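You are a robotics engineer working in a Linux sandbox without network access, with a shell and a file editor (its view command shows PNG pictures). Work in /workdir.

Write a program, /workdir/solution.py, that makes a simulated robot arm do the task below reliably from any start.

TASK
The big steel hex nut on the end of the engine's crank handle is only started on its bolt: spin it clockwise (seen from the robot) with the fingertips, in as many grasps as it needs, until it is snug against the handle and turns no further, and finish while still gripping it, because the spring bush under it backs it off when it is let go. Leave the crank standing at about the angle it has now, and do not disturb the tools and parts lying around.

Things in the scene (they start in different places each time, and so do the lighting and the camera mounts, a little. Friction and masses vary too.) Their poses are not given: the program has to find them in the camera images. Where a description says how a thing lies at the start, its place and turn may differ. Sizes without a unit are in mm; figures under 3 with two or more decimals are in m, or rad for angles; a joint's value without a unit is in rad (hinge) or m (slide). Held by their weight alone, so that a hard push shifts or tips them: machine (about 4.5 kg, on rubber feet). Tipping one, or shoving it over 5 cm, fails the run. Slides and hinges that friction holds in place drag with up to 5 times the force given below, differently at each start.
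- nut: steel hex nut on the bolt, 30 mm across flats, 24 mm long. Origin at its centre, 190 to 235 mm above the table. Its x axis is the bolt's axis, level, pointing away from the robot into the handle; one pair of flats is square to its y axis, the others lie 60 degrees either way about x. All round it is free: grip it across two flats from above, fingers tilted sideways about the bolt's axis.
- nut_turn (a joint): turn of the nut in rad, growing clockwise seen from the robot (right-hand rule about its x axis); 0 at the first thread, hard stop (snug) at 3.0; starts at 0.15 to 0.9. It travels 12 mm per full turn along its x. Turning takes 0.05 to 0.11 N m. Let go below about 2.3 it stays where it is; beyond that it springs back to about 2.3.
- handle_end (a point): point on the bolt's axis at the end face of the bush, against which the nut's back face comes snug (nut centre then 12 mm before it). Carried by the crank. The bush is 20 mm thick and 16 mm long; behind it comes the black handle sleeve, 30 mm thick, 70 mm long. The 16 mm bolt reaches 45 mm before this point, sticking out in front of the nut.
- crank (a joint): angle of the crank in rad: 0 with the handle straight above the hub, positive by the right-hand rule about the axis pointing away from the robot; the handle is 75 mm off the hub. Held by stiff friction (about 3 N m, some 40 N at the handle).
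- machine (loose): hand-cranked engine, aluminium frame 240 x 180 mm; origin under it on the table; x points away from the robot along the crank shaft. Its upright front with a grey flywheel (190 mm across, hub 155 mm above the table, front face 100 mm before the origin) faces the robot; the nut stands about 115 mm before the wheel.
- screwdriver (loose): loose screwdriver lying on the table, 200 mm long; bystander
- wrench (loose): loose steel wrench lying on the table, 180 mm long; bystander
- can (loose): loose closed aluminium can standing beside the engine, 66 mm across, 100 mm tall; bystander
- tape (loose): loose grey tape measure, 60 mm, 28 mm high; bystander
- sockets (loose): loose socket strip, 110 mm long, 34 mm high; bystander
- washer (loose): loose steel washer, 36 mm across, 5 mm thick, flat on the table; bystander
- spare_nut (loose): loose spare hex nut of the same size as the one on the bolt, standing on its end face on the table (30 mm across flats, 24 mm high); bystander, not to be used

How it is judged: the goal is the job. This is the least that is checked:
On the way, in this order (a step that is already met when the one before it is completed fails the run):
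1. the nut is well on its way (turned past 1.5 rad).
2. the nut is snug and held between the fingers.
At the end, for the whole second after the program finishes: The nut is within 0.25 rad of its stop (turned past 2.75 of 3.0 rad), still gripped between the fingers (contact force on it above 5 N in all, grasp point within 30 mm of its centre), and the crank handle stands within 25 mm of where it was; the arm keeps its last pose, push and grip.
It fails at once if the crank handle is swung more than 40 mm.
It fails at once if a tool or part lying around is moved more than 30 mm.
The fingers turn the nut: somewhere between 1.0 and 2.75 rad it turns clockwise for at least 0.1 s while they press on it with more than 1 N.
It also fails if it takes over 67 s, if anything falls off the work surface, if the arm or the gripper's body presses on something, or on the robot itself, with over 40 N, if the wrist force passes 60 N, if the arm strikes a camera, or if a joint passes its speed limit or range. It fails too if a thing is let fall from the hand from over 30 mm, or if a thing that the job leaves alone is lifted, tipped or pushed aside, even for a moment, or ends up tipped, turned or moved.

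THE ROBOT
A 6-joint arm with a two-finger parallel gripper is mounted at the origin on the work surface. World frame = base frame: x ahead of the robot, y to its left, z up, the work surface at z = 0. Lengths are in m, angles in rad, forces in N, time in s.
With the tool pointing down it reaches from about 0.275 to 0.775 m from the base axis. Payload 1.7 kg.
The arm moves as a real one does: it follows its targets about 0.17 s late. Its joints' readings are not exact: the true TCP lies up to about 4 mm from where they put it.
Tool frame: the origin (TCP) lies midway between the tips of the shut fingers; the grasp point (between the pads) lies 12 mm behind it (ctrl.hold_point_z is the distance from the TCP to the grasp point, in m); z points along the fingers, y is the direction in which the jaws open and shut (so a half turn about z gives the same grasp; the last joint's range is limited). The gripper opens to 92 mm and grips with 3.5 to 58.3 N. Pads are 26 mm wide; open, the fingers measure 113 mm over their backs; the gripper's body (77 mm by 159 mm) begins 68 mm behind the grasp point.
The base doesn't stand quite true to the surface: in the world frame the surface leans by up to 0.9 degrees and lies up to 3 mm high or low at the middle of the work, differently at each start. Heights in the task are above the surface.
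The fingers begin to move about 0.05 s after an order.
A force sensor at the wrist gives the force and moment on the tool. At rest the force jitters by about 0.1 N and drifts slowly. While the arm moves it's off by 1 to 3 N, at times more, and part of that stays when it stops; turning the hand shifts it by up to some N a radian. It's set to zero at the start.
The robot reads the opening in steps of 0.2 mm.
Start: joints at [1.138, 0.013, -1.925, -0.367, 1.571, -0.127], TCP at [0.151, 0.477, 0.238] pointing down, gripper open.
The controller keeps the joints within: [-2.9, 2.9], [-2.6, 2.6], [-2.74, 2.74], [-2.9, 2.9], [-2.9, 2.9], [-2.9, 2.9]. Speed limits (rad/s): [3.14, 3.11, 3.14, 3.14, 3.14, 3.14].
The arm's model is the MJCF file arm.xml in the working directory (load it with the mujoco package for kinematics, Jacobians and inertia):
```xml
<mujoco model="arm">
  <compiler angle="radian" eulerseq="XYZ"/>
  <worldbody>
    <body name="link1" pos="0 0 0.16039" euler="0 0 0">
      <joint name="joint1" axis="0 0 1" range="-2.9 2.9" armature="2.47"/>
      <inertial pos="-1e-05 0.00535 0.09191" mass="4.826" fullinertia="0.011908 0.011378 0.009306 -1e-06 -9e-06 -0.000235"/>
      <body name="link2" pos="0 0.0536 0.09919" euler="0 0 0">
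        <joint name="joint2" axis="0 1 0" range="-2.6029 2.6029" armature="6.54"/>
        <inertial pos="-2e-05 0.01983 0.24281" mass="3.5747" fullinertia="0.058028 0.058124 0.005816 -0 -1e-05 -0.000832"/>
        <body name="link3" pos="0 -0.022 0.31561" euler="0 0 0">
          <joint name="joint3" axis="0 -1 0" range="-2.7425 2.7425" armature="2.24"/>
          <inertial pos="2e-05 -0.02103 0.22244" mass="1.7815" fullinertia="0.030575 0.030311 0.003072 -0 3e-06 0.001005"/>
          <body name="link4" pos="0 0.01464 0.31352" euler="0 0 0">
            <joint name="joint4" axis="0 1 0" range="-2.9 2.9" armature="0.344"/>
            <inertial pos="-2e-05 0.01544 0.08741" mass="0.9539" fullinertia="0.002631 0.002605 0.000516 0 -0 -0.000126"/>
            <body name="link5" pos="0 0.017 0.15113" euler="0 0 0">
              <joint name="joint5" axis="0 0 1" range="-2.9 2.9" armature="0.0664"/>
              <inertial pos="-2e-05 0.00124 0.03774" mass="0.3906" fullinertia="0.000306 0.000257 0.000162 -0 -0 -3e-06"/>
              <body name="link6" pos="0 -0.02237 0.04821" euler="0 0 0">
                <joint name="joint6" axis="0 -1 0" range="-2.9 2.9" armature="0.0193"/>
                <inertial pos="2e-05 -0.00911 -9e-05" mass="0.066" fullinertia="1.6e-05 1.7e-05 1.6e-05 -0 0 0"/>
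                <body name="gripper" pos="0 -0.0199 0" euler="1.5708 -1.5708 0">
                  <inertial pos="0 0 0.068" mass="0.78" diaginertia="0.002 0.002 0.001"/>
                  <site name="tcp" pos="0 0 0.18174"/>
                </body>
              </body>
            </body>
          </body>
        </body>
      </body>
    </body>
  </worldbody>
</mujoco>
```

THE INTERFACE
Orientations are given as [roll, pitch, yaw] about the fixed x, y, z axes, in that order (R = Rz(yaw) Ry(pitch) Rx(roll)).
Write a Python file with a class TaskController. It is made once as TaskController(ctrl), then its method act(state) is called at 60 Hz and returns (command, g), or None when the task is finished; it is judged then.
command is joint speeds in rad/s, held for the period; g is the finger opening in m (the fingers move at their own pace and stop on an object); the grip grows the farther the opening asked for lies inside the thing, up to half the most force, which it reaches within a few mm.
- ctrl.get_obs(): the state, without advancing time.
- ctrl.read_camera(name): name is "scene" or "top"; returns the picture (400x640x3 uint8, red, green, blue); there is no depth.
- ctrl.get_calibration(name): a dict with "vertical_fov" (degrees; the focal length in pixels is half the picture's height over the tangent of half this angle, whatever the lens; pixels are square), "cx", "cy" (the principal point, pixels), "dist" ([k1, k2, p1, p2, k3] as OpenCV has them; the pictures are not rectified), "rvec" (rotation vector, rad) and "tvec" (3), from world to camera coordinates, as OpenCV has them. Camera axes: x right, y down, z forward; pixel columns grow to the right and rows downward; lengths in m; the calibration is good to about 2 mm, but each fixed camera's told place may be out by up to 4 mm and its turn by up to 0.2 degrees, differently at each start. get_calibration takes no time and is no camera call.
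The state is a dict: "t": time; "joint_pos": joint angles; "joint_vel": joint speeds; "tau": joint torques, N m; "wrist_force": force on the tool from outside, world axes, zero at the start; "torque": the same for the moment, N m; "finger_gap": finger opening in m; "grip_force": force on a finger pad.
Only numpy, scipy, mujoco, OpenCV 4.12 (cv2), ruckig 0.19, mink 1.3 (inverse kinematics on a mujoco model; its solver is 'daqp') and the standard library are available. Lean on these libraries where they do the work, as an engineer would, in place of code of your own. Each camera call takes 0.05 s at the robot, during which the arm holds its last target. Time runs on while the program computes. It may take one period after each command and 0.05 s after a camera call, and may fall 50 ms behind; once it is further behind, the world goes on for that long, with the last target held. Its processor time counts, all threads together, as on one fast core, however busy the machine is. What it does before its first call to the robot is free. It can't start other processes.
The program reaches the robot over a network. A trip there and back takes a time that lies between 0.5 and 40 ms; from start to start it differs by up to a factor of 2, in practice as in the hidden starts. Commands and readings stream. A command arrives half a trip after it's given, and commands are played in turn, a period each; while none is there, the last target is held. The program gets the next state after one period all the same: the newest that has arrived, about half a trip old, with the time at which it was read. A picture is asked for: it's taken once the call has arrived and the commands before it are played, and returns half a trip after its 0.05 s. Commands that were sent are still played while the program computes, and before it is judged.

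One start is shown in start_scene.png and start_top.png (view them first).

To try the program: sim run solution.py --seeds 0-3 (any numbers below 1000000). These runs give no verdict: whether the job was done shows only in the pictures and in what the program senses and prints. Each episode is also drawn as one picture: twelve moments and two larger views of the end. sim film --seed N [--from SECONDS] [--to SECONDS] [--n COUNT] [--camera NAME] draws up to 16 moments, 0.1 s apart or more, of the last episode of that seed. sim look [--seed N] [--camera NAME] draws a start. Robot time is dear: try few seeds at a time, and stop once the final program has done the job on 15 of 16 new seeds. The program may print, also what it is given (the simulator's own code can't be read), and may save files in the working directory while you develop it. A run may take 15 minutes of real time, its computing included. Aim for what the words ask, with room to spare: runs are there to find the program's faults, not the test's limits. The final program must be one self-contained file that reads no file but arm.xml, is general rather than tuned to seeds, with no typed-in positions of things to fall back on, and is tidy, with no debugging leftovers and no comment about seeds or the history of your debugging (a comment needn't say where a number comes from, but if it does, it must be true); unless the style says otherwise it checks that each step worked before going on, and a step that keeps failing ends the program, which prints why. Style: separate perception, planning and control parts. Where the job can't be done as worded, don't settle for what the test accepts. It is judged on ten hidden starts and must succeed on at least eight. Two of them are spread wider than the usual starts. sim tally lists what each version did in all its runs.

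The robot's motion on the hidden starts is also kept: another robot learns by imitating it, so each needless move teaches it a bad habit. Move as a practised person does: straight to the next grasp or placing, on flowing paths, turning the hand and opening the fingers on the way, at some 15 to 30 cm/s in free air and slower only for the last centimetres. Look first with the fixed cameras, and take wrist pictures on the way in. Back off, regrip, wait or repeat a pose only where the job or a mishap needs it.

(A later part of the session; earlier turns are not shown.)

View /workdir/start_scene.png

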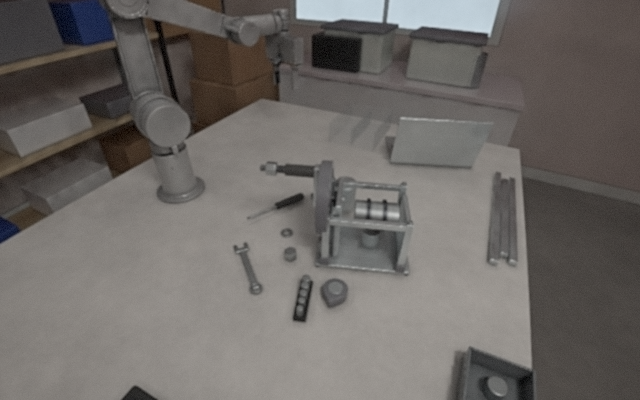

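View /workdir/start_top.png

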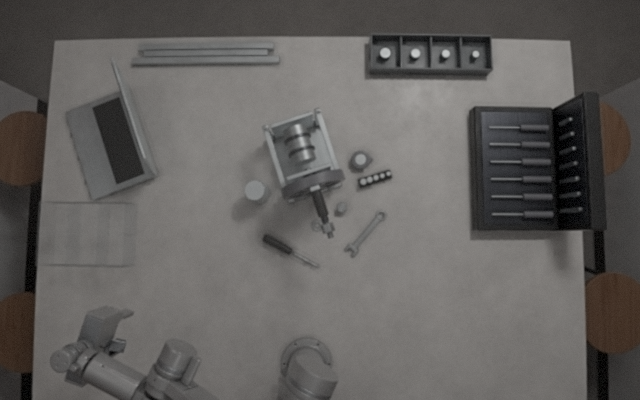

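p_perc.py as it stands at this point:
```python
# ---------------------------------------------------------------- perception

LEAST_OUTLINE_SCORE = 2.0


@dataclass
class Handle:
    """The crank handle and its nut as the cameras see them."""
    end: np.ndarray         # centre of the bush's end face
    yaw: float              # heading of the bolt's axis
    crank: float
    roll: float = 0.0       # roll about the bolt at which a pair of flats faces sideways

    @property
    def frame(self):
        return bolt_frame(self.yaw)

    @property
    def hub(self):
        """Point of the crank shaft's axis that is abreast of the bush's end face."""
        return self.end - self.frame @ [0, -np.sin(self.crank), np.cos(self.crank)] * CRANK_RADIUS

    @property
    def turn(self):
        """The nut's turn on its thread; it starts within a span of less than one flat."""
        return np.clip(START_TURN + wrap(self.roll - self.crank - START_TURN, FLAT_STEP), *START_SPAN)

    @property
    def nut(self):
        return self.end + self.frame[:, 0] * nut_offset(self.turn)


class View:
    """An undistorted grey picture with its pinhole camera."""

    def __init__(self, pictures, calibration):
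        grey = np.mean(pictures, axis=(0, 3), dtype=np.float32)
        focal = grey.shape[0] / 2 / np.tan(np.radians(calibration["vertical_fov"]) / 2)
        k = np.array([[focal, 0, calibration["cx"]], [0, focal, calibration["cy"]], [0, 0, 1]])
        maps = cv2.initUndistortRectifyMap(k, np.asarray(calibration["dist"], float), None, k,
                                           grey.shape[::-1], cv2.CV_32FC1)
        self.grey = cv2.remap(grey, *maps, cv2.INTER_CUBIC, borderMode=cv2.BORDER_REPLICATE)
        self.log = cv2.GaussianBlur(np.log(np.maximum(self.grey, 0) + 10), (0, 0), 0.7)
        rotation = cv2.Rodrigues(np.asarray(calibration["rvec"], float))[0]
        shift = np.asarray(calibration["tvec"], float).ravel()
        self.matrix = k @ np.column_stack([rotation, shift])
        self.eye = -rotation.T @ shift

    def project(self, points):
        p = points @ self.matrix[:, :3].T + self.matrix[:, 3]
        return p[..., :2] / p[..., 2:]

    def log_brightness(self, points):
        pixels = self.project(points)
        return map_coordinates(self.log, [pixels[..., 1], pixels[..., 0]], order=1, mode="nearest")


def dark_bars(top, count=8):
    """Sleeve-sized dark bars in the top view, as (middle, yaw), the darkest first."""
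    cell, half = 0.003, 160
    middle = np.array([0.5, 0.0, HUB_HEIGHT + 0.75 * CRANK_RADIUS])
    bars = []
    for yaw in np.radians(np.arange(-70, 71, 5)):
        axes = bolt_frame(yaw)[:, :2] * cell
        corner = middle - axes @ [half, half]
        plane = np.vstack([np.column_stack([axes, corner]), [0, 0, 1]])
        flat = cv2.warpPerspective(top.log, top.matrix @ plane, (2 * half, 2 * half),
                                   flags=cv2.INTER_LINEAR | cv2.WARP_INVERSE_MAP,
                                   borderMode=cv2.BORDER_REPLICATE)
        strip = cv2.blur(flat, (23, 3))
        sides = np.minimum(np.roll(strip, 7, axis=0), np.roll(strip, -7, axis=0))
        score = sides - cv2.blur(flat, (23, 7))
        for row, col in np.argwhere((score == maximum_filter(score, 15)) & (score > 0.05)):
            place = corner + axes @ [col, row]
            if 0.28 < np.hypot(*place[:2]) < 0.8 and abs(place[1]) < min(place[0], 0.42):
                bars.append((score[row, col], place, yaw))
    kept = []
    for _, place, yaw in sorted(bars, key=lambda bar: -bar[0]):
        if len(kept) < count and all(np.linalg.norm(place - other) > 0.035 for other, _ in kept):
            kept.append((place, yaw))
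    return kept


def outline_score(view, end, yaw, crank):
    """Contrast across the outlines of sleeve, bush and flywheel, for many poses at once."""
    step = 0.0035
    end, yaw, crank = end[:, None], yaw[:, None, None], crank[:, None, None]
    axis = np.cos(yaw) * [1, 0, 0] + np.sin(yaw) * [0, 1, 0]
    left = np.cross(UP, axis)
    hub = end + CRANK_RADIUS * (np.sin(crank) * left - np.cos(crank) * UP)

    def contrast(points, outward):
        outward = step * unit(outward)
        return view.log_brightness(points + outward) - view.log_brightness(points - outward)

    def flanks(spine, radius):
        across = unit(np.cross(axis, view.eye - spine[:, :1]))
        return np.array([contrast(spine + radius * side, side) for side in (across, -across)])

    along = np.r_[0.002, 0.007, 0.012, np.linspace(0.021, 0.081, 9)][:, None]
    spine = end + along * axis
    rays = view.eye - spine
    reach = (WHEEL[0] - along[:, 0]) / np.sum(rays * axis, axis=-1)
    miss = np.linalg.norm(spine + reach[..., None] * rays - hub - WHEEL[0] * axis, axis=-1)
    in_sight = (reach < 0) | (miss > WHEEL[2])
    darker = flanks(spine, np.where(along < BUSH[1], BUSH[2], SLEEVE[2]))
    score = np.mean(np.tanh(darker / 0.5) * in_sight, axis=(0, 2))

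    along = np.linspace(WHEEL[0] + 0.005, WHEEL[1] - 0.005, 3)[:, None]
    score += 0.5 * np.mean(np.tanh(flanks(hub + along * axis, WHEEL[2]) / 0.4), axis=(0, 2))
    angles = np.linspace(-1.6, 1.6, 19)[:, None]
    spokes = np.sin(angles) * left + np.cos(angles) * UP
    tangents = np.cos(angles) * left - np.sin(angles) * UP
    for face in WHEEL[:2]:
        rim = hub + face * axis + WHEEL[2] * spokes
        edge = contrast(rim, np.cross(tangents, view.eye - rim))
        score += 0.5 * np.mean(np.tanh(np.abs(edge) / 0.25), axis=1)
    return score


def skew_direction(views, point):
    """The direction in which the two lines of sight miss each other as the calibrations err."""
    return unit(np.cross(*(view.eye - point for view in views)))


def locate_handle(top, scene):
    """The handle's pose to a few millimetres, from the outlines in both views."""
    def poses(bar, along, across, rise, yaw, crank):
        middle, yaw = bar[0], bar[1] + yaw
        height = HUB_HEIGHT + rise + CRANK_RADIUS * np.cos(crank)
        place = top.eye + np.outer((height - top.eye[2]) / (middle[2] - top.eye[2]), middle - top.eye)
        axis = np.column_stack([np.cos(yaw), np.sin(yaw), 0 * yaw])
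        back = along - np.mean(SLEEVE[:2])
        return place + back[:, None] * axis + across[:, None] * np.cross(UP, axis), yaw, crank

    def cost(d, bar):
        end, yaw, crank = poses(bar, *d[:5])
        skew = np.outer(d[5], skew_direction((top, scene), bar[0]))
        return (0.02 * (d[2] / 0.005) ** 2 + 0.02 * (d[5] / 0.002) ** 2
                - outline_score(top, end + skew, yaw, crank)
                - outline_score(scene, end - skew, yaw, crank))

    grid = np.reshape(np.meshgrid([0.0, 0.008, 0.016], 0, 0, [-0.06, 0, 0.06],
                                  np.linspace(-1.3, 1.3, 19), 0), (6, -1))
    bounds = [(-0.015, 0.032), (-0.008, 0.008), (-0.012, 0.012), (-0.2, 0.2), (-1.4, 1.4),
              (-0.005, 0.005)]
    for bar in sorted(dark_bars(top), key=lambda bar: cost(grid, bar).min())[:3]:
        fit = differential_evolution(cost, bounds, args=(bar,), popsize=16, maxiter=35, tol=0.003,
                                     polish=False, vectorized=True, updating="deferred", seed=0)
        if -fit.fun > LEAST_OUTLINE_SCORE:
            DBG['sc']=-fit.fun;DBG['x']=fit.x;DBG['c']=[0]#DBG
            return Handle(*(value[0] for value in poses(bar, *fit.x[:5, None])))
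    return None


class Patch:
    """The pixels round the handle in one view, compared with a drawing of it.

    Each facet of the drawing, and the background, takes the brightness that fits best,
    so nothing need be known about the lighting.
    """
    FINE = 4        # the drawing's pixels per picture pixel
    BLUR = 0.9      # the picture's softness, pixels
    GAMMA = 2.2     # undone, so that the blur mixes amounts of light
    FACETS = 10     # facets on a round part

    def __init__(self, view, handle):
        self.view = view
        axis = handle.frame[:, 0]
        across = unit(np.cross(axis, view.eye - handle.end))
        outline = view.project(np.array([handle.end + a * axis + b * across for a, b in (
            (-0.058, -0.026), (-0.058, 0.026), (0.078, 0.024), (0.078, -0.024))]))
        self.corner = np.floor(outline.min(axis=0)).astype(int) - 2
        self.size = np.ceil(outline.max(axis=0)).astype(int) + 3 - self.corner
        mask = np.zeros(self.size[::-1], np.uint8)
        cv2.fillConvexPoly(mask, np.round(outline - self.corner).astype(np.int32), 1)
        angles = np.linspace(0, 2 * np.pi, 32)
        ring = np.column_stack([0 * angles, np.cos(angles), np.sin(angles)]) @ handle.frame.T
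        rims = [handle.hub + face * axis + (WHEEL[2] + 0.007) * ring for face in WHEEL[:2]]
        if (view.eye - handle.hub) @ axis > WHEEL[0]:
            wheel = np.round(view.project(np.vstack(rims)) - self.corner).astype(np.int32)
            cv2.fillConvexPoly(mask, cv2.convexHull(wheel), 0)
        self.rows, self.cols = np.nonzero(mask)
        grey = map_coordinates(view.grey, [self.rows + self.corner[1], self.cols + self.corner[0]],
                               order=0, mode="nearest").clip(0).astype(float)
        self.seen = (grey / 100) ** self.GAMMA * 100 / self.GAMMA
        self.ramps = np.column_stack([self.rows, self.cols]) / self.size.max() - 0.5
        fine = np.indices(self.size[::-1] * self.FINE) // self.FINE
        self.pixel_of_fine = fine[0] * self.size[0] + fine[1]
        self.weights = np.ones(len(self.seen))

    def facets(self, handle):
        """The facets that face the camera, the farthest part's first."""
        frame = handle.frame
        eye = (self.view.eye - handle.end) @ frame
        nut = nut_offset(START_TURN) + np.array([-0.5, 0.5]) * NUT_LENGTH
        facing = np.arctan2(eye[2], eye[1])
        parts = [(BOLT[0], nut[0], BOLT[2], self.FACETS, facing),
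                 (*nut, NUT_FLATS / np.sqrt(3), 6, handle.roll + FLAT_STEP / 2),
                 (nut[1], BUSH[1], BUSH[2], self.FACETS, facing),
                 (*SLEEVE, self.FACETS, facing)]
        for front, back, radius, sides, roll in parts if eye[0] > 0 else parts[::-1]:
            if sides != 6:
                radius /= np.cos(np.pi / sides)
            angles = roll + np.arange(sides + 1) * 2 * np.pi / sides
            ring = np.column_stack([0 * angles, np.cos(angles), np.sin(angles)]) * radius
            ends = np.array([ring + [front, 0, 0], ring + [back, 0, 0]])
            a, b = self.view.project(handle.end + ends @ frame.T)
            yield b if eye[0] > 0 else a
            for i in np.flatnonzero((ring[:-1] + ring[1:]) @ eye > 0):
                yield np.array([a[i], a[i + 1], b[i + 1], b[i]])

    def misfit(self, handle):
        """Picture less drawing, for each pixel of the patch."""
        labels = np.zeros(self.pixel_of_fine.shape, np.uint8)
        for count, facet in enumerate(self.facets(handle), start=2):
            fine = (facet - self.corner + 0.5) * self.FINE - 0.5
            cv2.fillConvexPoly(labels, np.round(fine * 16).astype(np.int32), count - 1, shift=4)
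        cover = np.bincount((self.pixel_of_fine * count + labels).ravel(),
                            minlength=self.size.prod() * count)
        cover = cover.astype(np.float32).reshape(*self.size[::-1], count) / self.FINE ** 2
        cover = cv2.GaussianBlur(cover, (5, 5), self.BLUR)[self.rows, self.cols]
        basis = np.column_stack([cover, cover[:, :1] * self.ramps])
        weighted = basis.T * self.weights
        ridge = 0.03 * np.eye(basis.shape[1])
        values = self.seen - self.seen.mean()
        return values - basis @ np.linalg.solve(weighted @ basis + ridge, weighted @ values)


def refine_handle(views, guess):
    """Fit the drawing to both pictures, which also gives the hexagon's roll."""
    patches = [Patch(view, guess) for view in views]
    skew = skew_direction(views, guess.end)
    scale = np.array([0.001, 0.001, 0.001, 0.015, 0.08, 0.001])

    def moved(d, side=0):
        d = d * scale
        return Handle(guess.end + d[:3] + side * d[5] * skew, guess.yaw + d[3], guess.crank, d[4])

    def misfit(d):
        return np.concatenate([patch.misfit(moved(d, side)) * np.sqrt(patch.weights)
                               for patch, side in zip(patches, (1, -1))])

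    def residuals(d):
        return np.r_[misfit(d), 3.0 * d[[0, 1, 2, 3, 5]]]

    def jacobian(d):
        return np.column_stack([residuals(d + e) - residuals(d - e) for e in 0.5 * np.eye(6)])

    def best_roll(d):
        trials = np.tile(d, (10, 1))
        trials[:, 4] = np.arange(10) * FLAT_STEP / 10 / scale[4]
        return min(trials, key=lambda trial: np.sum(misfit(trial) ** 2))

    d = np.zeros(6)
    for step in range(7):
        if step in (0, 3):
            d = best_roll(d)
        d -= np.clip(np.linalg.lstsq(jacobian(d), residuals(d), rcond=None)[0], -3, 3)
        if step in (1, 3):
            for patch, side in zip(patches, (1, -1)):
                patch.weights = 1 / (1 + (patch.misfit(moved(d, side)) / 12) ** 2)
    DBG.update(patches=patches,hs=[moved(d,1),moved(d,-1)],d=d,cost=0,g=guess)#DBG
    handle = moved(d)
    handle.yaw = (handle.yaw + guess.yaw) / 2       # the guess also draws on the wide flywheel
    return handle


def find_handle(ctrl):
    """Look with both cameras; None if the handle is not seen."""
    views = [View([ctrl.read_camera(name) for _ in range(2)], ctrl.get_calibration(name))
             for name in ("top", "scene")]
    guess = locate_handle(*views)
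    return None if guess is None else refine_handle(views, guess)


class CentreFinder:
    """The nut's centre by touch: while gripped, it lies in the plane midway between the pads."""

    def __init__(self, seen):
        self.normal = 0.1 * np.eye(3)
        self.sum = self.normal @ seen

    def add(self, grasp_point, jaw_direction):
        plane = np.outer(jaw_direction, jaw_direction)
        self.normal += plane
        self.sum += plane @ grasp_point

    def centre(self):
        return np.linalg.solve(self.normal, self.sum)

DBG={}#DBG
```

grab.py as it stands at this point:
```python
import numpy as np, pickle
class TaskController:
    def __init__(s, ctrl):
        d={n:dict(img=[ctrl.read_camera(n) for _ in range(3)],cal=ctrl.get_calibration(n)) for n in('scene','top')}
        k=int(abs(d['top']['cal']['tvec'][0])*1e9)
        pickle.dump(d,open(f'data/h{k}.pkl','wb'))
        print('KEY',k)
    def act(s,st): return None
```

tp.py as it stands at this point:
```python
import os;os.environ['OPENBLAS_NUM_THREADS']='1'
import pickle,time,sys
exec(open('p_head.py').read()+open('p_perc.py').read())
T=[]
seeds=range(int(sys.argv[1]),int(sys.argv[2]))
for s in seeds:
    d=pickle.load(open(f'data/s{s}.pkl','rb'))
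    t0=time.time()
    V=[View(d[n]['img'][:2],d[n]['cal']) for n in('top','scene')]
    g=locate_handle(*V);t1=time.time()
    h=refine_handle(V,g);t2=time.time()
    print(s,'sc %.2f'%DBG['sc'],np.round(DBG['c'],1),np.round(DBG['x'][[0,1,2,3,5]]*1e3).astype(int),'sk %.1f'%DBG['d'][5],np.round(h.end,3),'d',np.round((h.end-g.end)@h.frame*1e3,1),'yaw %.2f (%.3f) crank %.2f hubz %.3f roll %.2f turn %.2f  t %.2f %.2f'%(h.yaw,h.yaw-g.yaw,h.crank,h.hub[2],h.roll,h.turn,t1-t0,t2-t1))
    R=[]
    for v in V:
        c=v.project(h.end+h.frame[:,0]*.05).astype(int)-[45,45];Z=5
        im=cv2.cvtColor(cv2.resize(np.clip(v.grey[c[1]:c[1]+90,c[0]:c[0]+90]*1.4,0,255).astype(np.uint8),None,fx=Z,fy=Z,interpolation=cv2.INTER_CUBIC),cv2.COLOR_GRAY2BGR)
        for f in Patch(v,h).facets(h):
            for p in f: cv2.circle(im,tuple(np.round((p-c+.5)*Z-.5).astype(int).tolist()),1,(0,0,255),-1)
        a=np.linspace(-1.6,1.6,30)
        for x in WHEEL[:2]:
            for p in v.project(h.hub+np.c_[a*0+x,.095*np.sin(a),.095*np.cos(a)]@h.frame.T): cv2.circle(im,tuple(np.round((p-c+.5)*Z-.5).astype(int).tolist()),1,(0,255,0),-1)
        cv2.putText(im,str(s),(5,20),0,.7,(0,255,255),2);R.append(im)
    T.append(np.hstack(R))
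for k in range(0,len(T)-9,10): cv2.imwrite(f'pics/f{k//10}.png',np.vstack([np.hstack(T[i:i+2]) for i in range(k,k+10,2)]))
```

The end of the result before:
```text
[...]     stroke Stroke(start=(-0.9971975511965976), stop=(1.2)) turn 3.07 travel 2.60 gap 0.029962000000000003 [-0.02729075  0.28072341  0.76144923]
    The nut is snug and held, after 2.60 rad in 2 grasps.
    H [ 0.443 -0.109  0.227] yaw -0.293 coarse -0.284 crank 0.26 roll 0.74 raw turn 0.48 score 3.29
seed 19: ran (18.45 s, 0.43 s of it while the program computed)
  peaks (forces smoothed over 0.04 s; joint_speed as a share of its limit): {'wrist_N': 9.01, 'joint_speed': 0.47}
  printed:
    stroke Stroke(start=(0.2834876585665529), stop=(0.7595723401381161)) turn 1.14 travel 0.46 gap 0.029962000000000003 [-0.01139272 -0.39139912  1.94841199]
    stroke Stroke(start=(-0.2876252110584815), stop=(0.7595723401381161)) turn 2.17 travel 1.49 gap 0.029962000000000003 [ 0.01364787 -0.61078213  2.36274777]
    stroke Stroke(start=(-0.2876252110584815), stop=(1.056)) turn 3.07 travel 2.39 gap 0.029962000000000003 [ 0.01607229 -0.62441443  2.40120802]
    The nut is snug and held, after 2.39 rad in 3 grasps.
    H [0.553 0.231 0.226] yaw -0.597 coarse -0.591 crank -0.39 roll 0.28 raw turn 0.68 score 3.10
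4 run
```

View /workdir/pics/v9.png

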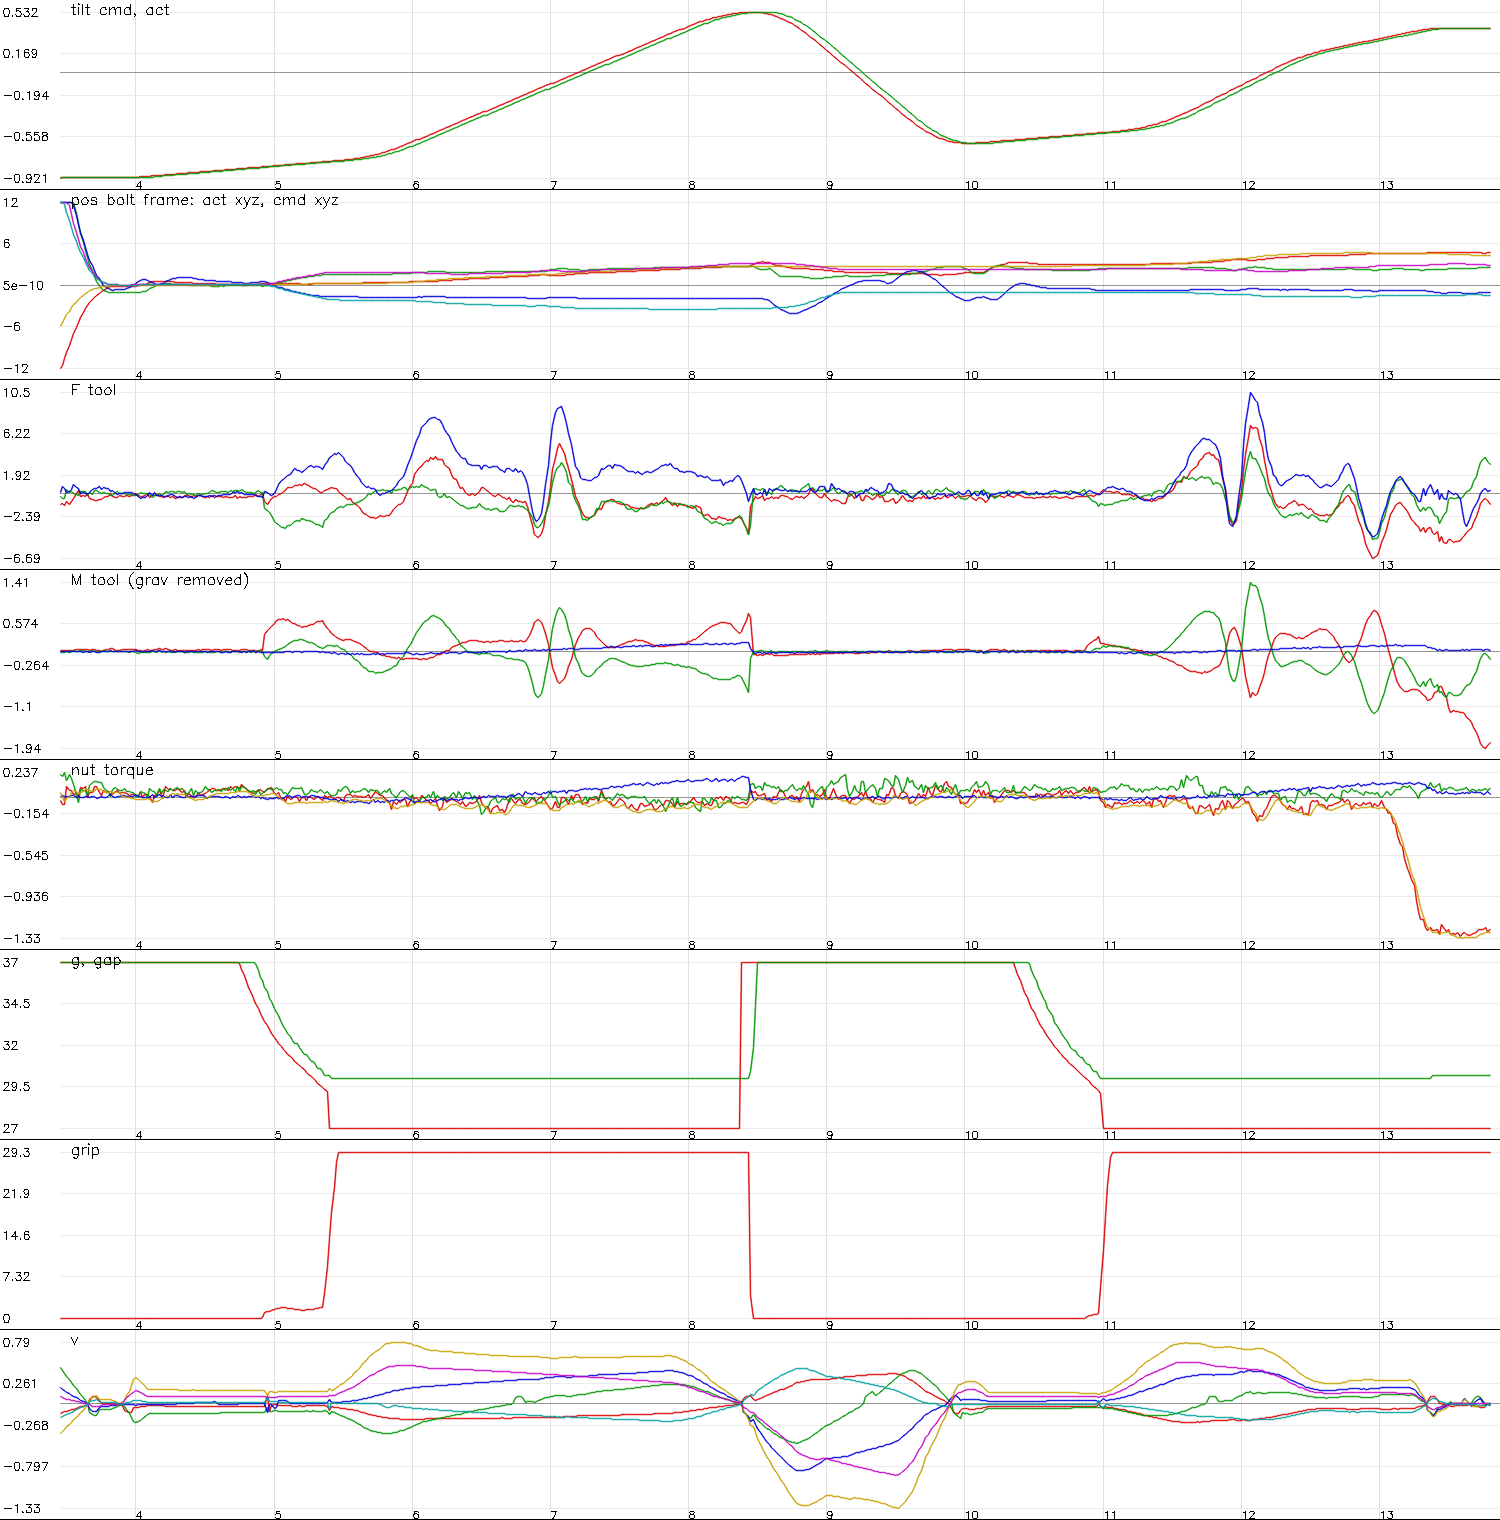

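```bash
cd /workdir; python - <<'E'
s=open('p_perc.py').read()
a=s.index("    for bar in sorted(dark_bars(top)");b=s.index("class Patch")
s=s[:a]+'''    best, best_score = None, LEAST_SCORE
    for bar in sorted(dark_bars(top), key=lambda bar: cost(grid, bar).min())[:3]:
        fit = differential_evolution(cost, bounds, args=(bar,), popsize=16, maxiter=35, tol=0.003,
                                     polish=False, vectorized=True, updating="deferred", seed=0)
        if -fit.fun > best_score:
            best = Handle(*(value[0] for value in poses(bar, *fit.x[:5, None])))
            best_score = -fit.fun
            DBG['sc']=-fit.fun;DBG['x']=fit.x;DBG['c']=sorted(cost(grid,b).min() for b in dark_bars(top))[:2] if 'full' in DBG else [0]#DBG
        if best_score > SURE_SCORE:
            break
    return best


'''+s[b:]
s=s.replace("LEAST_OUTLINE_SCORE = 2.0","LEAST_SCORE, SURE_SCORE = 1.9, 2.6      # of the outlines' contrast, both views together")
open('p_perc.py','w').write(s)
E
sed -i "s/^T=\[\]/T=[];DBG['full']=1/" tp.py
sim run grab.py --seeds 20-59 > g.log; python - <<'E'
import re,os
for s,k in re.findall(r'seed (\d+):.*?KEY (\d+)',open('g.log').read(),re.S): os.rename(f'data/h{k}.pkl',f'data/s{s}.pkl')
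E
python tp.py 20 60
inj(){ cat p_head.py p_perc.py p_plan.py p_ctl.py dbg.py > x.py; cat >> x.py <<E

_f=find_handle;_n=[0]
def find_handle(c):
    h=_f(c);_n[0]+=1
    $2
    return h
E
echo "== $2"; sim run x.py --seeds $1 | grep -v 'KEY\|drawn' | sed 's/np.float64//g'; }
inj 8 "h.roll+=.5"
inj 7 "h.crank+=.6"
inj 3 "h.crank-=.5"
inj 1 "h.end=h.end-h.frame[:,0]*.035*(_n[0]==1)"
```

```text
20 sc 3.59 [-3.3 -1.4] [ 8 -1  0 16 -1] sk -0.5 [0.445 0.005 0.226] d [-1.1  1.  -2.4] yaw -0.17 (-0.017) crank -0.20 hubz 0.153 roll 0.03 turn 0.23  t 0.45 0.17
21 sc 2.64 [-1.9 -1.7] [ 16   8   0 199   0] sk 1.6 [0.514 0.181 0.231] d [ 0.1 -5.9  3.7] yaw -0.48 (0.016) crank 0.30 hubz 0.159 roll 0.31 turn 0.15  t 0.70 0.26
22 sc 3.56 [-2.4 -1.7] [ 19   5   0 112   0] sk -0.7 [ 0.447 -0.144  0.23 ] d [ 0.1 -0.5  0.7] yaw -0.24 (-0.008) crank -0.09 hubz 0.156 roll 0.71 turn 0.81  t 0.67 0.28
23 sc 3.28 [-2.8 -1.6] [ 8  0  5 14 -1] sk -0.0 [0.53  0.032 0.231] d [ 0.7  0.8 -0.8] yaw -0.34 (-0.009) crank 0.29 hubz 0.159 roll 0.94 turn 0.65  t 0.46 0.18
24 sc 3.41 [-2.7 -1.8] [10 -1 -5 26  1] sk 0.7 [ 0.468 -0.088  0.224] d [-1.4 -0.1 -0.8] yaw -0.51 (-0.009) crank 0.14 hubz 0.149 roll 0.73 turn 0.59  t 0.52 0.25
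25 sc 2.60 [-1.9 -1.5] [19 -2 -8 29  0] sk -0.3 [ 0.483 -0.132  0.192] d [ 2.1  0.2 -0.5] yaw 0.18 (-0.022) crank -0.92 hubz 0.146 roll 0.38 turn 0.25  t 0.54 0.18
26 sc 3.20 [-2.7 -1.7] [ 5  1 -3 10 -1] sk -2.2 [ 0.474 -0.162  0.213] d [-0.4 -0.5  0.2] yaw 0.35 (-0.005) crank 0.64 hubz 0.152 roll 0.05 turn 0.46  t 0.44 0.18
27 sc 3.27 [-3.2 -1.5] [17 -1  4  9  0] sk -0.3 [ 0.452 -0.129  0.206] d [-0.7  0.1 -1.5] yaw -0.61 (-0.012) crank 0.86 hubz 0.157 roll 0.53 turn 0.72  t 0.52 0.22
28 sc 2.63 [-2.6 -1.4] [16  0  1 46  0] sk -2.2 [0.532 0.156 0.202] d [-0.9  1.  -1.4] yaw -0.32 (-0.013) crank -0.89 hubz 0.155 roll 0.50 turn 0.34  t 0.62 0.23
29 sc 3.20 [-2.6 -1.9] [ 5  1 -8 42  1] sk -2.5 [0.519 0.172 0.205] d [-1.   3.3 -2.3] yaw -0.24 (-0.015) crank -0.64 hubz 0.145 roll 0.39 turn 0.90  t 0.62 0.22
30 sc 3.48 [-3.1 -1.4] [ 19   2  -3 -74  -2] sk -1.9 [ 0.461 -0.051  0.213] d [-0.1  0.9 -1.5] yaw -0.26 (-0.008) crank 0.58 hubz 0.150 roll -0.02 turn 0.45  t 0.62 0.23
31 sc 3.16 [-2.6 -1.5] [ 11   0   5 -38   2] sk 2.3 [ 0.45  -0.029  0.23 ] d [ 1.1 -2.5 -0.1] yaw -0.21 (0.001) crank 0.37 hubz 0.160 roll 0.31 turn 0.90  t 0.59 0.23
32 sc 3.53 [-3.4 -1.7] [ 17  -1   0 105   2] sk 1.3 [ 0.503 -0.034  0.226] d [-1.7 -0.   0.9] yaw -0.17 (-0.009) crank 0.38 hubz 0.156 roll 0.15 turn 0.82  t 0.57 0.23
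33 sc 3.14 [-2.9 -1.4] [-1  3 -2 67 -2] sk 0.0 [ 0.487 -0.046  0.228] d [-0.2  1.4  0.5] yaw -0.03 (-0.011) crank 0.14 hubz 0.154 roll 0.67 turn 0.52  t 0.61 0.23
34 sc 2.71 [-2.  -1.3] [  21   -4    0 -111   -2] sk -0.7 [0.438 0.058 0.23 ] d [ 1.6  1.  -0.4] yaw 0.05 (-0.011) crank -0.06 hubz 0.155 roll 0.84 turn 0.90  t 0.56 0.26
35 sc 3.12 [-2.8 -1.4] [ 5  0 -1 97  0] sk 0.4 [ 0.518 -0.037  0.204] d [ 0.  -0.7 -0.1] yaw 0.53 (-0.005) crank -0.82 hubz 0.153 roll 0.38 turn 0.15  t 0.72 0.23
36 sc 3.12 [-2.7 -1.7] [19  0  0 74 -1] sk -1.0 [0.499 0.034 0.226] d [-0.4  0.6 -0.4] yaw 0.15 (-0.012) crank 0.34 hubz 0.155 roll 0.86 turn 0.52  t 0.63 0.28
37 sc 3.14 [-2.8 -1.6] [ 14   2  -3 -14  -1] sk -2.4 [ 0.491 -0.023  0.222] d [1.  0.3 0.1] yaw -0.20 (-0.013) crank -0.38 hubz 0.152 roll 0.09 turn 0.47  t 0.58 0.24
38 sc 3.42 [-2.9 -1.3] [ 13  -1  -5 -25   1] sk 2.9 [ 0.433 -0.058  0.199] d [-0.8  0.8 -0.5] yaw -0.21 (-0.011) crank 0.85 hubz 0.150 roll 0.97 turn 0.15  t 0.67 0.24
39 sc 3.16 [-2.8 -1.4] [ 19  -1   1 -63  -3] sk -2.3 [0.45  0.063 0.228] d [ 1.1  1.9 -2.4] yaw 0.02 (-0.003) crank 0.16 hubz 0.154 roll 1.01 turn 0.85  t 0.59 0.25
40 sc 3.16 [-2.6 -1.7] [15  3  2 39 -4] sk -2.5 [0.504 0.06  0.226] d [ 0.6  2.8 -1.1] yaw -0.41 (-0.014) crank 0.37 hubz 0.156 roll 0.80 turn 0.43  t 0.72 0.27
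== h.roll+=.5
seed 8: ran (14.56 s, 0.4 s of it while the program computed)
  peaks (forces smoothed over 0.04 s; joint_speed as a share of its limit): {'wrist_N': 11.84, 'joint_speed': 0.42}
  printed:
    stroke Stroke(start=(-0.3935743612802316), stop=(0.5735987755982989)) turn 1.85 travel 0.95 gap 0.033338 [6.52171062e-04 2.37062247e+00 5.39525771e+00]
    stroke Stroke(start=(-0.47359877559829877), stop=(1.2)) turn 3.48 travel 2.58 gap 0.033338 [0.12742852 2.49873321 5.70148065]
    The nut is snug and held, after 2.58 rad in 2 grasps.
    H [0.455 0.055 0.206] yaw 0.137 coarse 0.139 crank 0.74 roll 0.65 raw turn 0.96 score 3.22
1 run
== h.crank+=.6
seed 7: ran (14.67 s, 0.42 s of it while the program computed)
  peaks (forces smoothed over 0.04 s; joint_speed as a share of its limit): {'wrist_N': 12.13, 'joint_speed': 0.4}
  printed:
    stroke Stroke(start=(-0.5979022805829757), stop=(1.0731975511965977)) turn 1.87 travel 1.66 gap 0.030173000000000002 [-0.0390516   4.10350895 -0.69073119]
    stroke Stroke(start=(-1.0211975511965976), stop=(1.1520000000000001)) turn 2.72 travel 2.50 gap 0.032705 [-0.0811233   4.0962692  -0.69826434]
    The nut is snug and held, after 2.50 rad in 2 grasps.
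    H [0.433 0.175 0.229] yaw -0.083 coarse -0.075 crank 0.23 roll 0.45 raw turn 0.22 score 2.88
1 run
== h.crank-=.5
seed 3: ran (15.57 s, 0.38 s of it while the program computed)
  peaks (forces smoothed over 0.04 s; joint_speed as a share of its limit): {'wrist_N': 11.92, 'joint_speed': 0.42}
  printed:
    stroke Stroke(start=(-0.35231111372929513), stop=(0.5735987755982989)) turn 1.81 travel 0.91 gap 0.029751 [-0.01306627  3.82830731  1.92739882]
    stroke Stroke(start=(-0.47359877559829877), stop=(1.2)) turn 3.48 travel 2.58 gap 0.029962000000000003 [0.11238236 3.81947361 2.28647693]
    The nut is snug and held, after 2.58 rad in 2 grasps.
    H [ 0.464 -0.013  0.202] yaw -0.263 coarse -0.266 crank -1.26 roll 0.69 raw turn 0.91 score 3.24
1 run
== h.end=h.end-h.frame[:,0]*.035*(_n[0]==1)
seed 1: ran (21.88 s, 0.73 s of it while the program computed)
  peaks (forces smoothed over 0.04 s; joint_speed as a share of its limit): {'wrist_N': 10.33, 'joint_speed': 0.42}
  printed:
    stroke Stroke(start=(-0.9988174678864352), stop=(0.5735987755982989)) turn 2.11 travel 1.56 gap 0.029962000000000003 [-3.24219823e-03 -4.32055771e+00  6.19220528e+00]
    stroke Stroke(start=(-0.47359877559829877), stop=(1.2)) turn 3.19 travel 2.64 gap 0.029962000000000003 [ 0.0065944  -4.34171898  6.18103724]
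    The nut is snug and held, after 2.64 rad in 2 grasps.
    H [0.456 0.188 0.22 ] yaw 0.386 coarse 0.390 crank -0.50 roll 0.05 raw turn 0.55 score 2.91
1 run
Traceback (most recent call last):
  File "/workdir/tp.py", line 11, in <module>
    h=refine_handle(V,g);t2=time.time()
  File "<string>", line 298, in refine_handle
  File "<string>", line 235, in __init__
AttributeError: 'NoneType' object has no attribute 'frame'
```

```bash
cd /workdir; cat > tb.py <<'E'
import os;os.environ['OPENBLAS_NUM_THREADS']='1'
import pickle,sys
exec(open('p_head.py').read()+open('p_perc.py').read())
T=[]
for s in map(int,sys.argv[1:]):
    d=pickle.load(open(f'data/s{s}.pkl','rb'))
    V=[View(d[n]['img'][:2],d[n]['cal']) for n in('top','scene')]
    R=[cv2.cvtColor(cv2.resize(np.clip(v.grey[80:280,180:420]*1.5,0,255).astype(np.uint8),None,fx=3,fy=3,interpolation=cv2.INTER_CUBIC),cv2.COLOR_GRAY2BGR) for v in V]
    for i,(p,y) in enumerate(dark_bars(V[0])):
        a,b=[tuple(((V[0].project(p+k*.035*bolt_frame(y)[:,0])-[180,80]+.5)*3).astype(int).tolist()) for k in(-1,1)]
        cv2.line(R[0],a,b,(0,0,255));cv2.putText(R[0],str(i),a,0,.5,(0,255,255))
    T.append(np.hstack(R))
cv2.imwrite('pics/b.png',np.vstack(T))
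E
python tb.py 41 21 25; python tp.py 42 60
```

View /workdir/pics/b.png

```text
42 sc 2.64 [-1.8 -1.6] [ 32  -6   4 195   0] sk -0.9 [0.486 0.047 0.209] d [ 3.5 -1.7 -1.3] yaw 0.46 (0.006) crank -0.82 hubz 0.158 roll -0.06 turn 0.76  t 0.63 0.22
43 sc 3.19 [-2.5 -1.4] [ 1  1  6 91 -2] sk -0.9 [ 0.432 -0.123  0.235] d [ 0.4  0.5 -0.5] yaw -0.17 (-0.004) crank 0.16 hubz 0.161 roll 0.54 turn 0.38  t 0.79 0.29
44 sc 3.36 [-3.1 -1.7] [16  1 -1 21 -1] sk -0.6 [ 0.464 -0.097  0.214] d [ 1.9 -1.1 -0.1] yaw 0.27 (-0.012) crank -0.64 hubz 0.154 roll 0.03 turn 0.67  t 0.83 0.29
45 sc 2.86 [-2.3 -1.4] [  0   0   8 -35   0] sk 1.0 [0.498 0.063 0.237] d [ 2.1 -0.1 -0.2] yaw 0.13 (-0.006) crank -0.00 hubz 0.162 roll 0.83 turn 0.83  t 0.76 0.28
46 sc 2.91 [-2.8 -1.7] [-1  1  0 34 -2] sk -1.8 [ 0.495 -0.236  0.205] d [-1.4 -1.2  1.1] yaw 0.38 (-0.001) crank 0.86 hubz 0.156 roll 0.97 turn 0.15  t 0.67 0.30
47 sc 2.82 [-2.5 -1.5] [13 -1 -4 12  4] sk 4.3 [0.43  0.128 0.196] d [-0.9 -0.5  0.6] yaw -0.09 (-0.014) crank 0.94 hubz 0.152 roll 0.37 turn 0.48  t 0.72 0.24
48 sc 3.06 [-1.9 -1.8] [ 15   4  -2 124  -1] sk -0.0 [ 0.477 -0.141  0.226] d [ 2.2 -1.8  0.8] yaw 0.29 (-0.005) crank 0.29 hubz 0.154 roll -0.04 turn 0.72  t 0.71 0.27
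49 sc 2.83 [-2.6 -1.8] [ 15   2   4 -34  -1] sk 0.1 [0.511 0.081 0.23 ] d [ 0.9 -0.3 -0.9] yaw 0.14 (-0.005) crank 0.29 hubz 0.158 roll 0.56 turn 0.27  t 0.78 0.22
50 sc 3.25 [-2.9 -1.4] [ 17   0   0 -29  -2] sk -2.6 [0.536 0.032 0.22 ] d [ 1.  -1.4 -0.7] yaw 0.41 (0.004) crank -0.48 hubz 0.154 roll 0.08 turn 0.56  t 0.74 0.27
51 sc 3.01 [-2.5 -1.3] [ 0  2 -6 68  2] sk 3.2 [0.514 0.027 0.214] d [-0.8 -1.8  1. ] yaw 0.07 (-0.000) crank 0.54 hubz 0.150 roll 0.83 turn 0.28  t 0.59 0.26
52 sc 3.33 [-3.1 -1.7] [ 11  -1   1 -47  -2] sk -0.8 [0.527 0.098 0.23 ] d [ 0.1 -0.8 -0.7] yaw -0.31 (0.001) crank 0.07 hubz 0.155 roll -0.01 turn 0.90  t 0.73 0.27
53 sc 2.95 [-2.7 -1.5] [ 6  0 -3 39 -2] sk -2.9 [0.457 0.1   0.215] d [-1.6 -0.4 -2.1] yaw 0.56 (-0.000) crank -0.54 hubz 0.150 roll 0.89 turn 0.39  t 0.73 0.27
54 sc 3.26 [-3.1 -1.2] [  2   1  -1 -25   0] sk -0.7 [ 0.473 -0.026  0.203] d [ 0.2  1.3 -2.3] yaw 0.23 (-0.011) crank -0.82 hubz 0.152 roll 0.74 turn 0.52  t 0.68 0.25
55 sc 2.84 [-2.6 -1.4] [11  0 -3 24 -2] sk -1.6 [0.468 0.094 0.227] d [-0.2 -0.5 -0. ] yaw 0.28 (-0.006) crank -0.06 hubz 0.152 roll 0.64 turn 0.70  t 0.63 0.18
56 sc 3.40 [-2.6 -1.4] [ 3  3  3 91 -3] sk -1.5 [ 0.545 -0.201  0.233] d [0.3 0.6 0. ] yaw 0.44 (-0.000) crank 0.09 hubz 0.158 roll 0.45 turn 0.35  t 0.52 0.25
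57 sc 3.24 [-3.  -1.5] [ 3  1 -3  7  0] sk 1.2 [0.43  0.081 0.228] d [-0.7 -1.6  3.2] yaw -0.27 (-0.018) crank -0.24 hubz 0.155 roll 0.49 turn 0.73  t 0.58 0.22
58 sc 2.64 [-2.5 -1.1] [ 14   0  -5 -71  -1] sk 0.0 [0.451 0.148 0.213] d [ 2.  -0.3 -1.6] yaw 0.36 (-0.001) crank 0.51 hubz 0.148 roll 0.99 turn 0.47  t 0.66 0.27
59 sc 2.82 [-2.6 -1.3] [ 15  -2  -1 -49   3] sk 1.0 [0.449 0.135 0.218] d [2.8 1.3 1. ] yaw -0.32 (-0.010) crank -0.57 hubz 0.155 roll 0.91 turn 0.44  t 0.76 0.25
```

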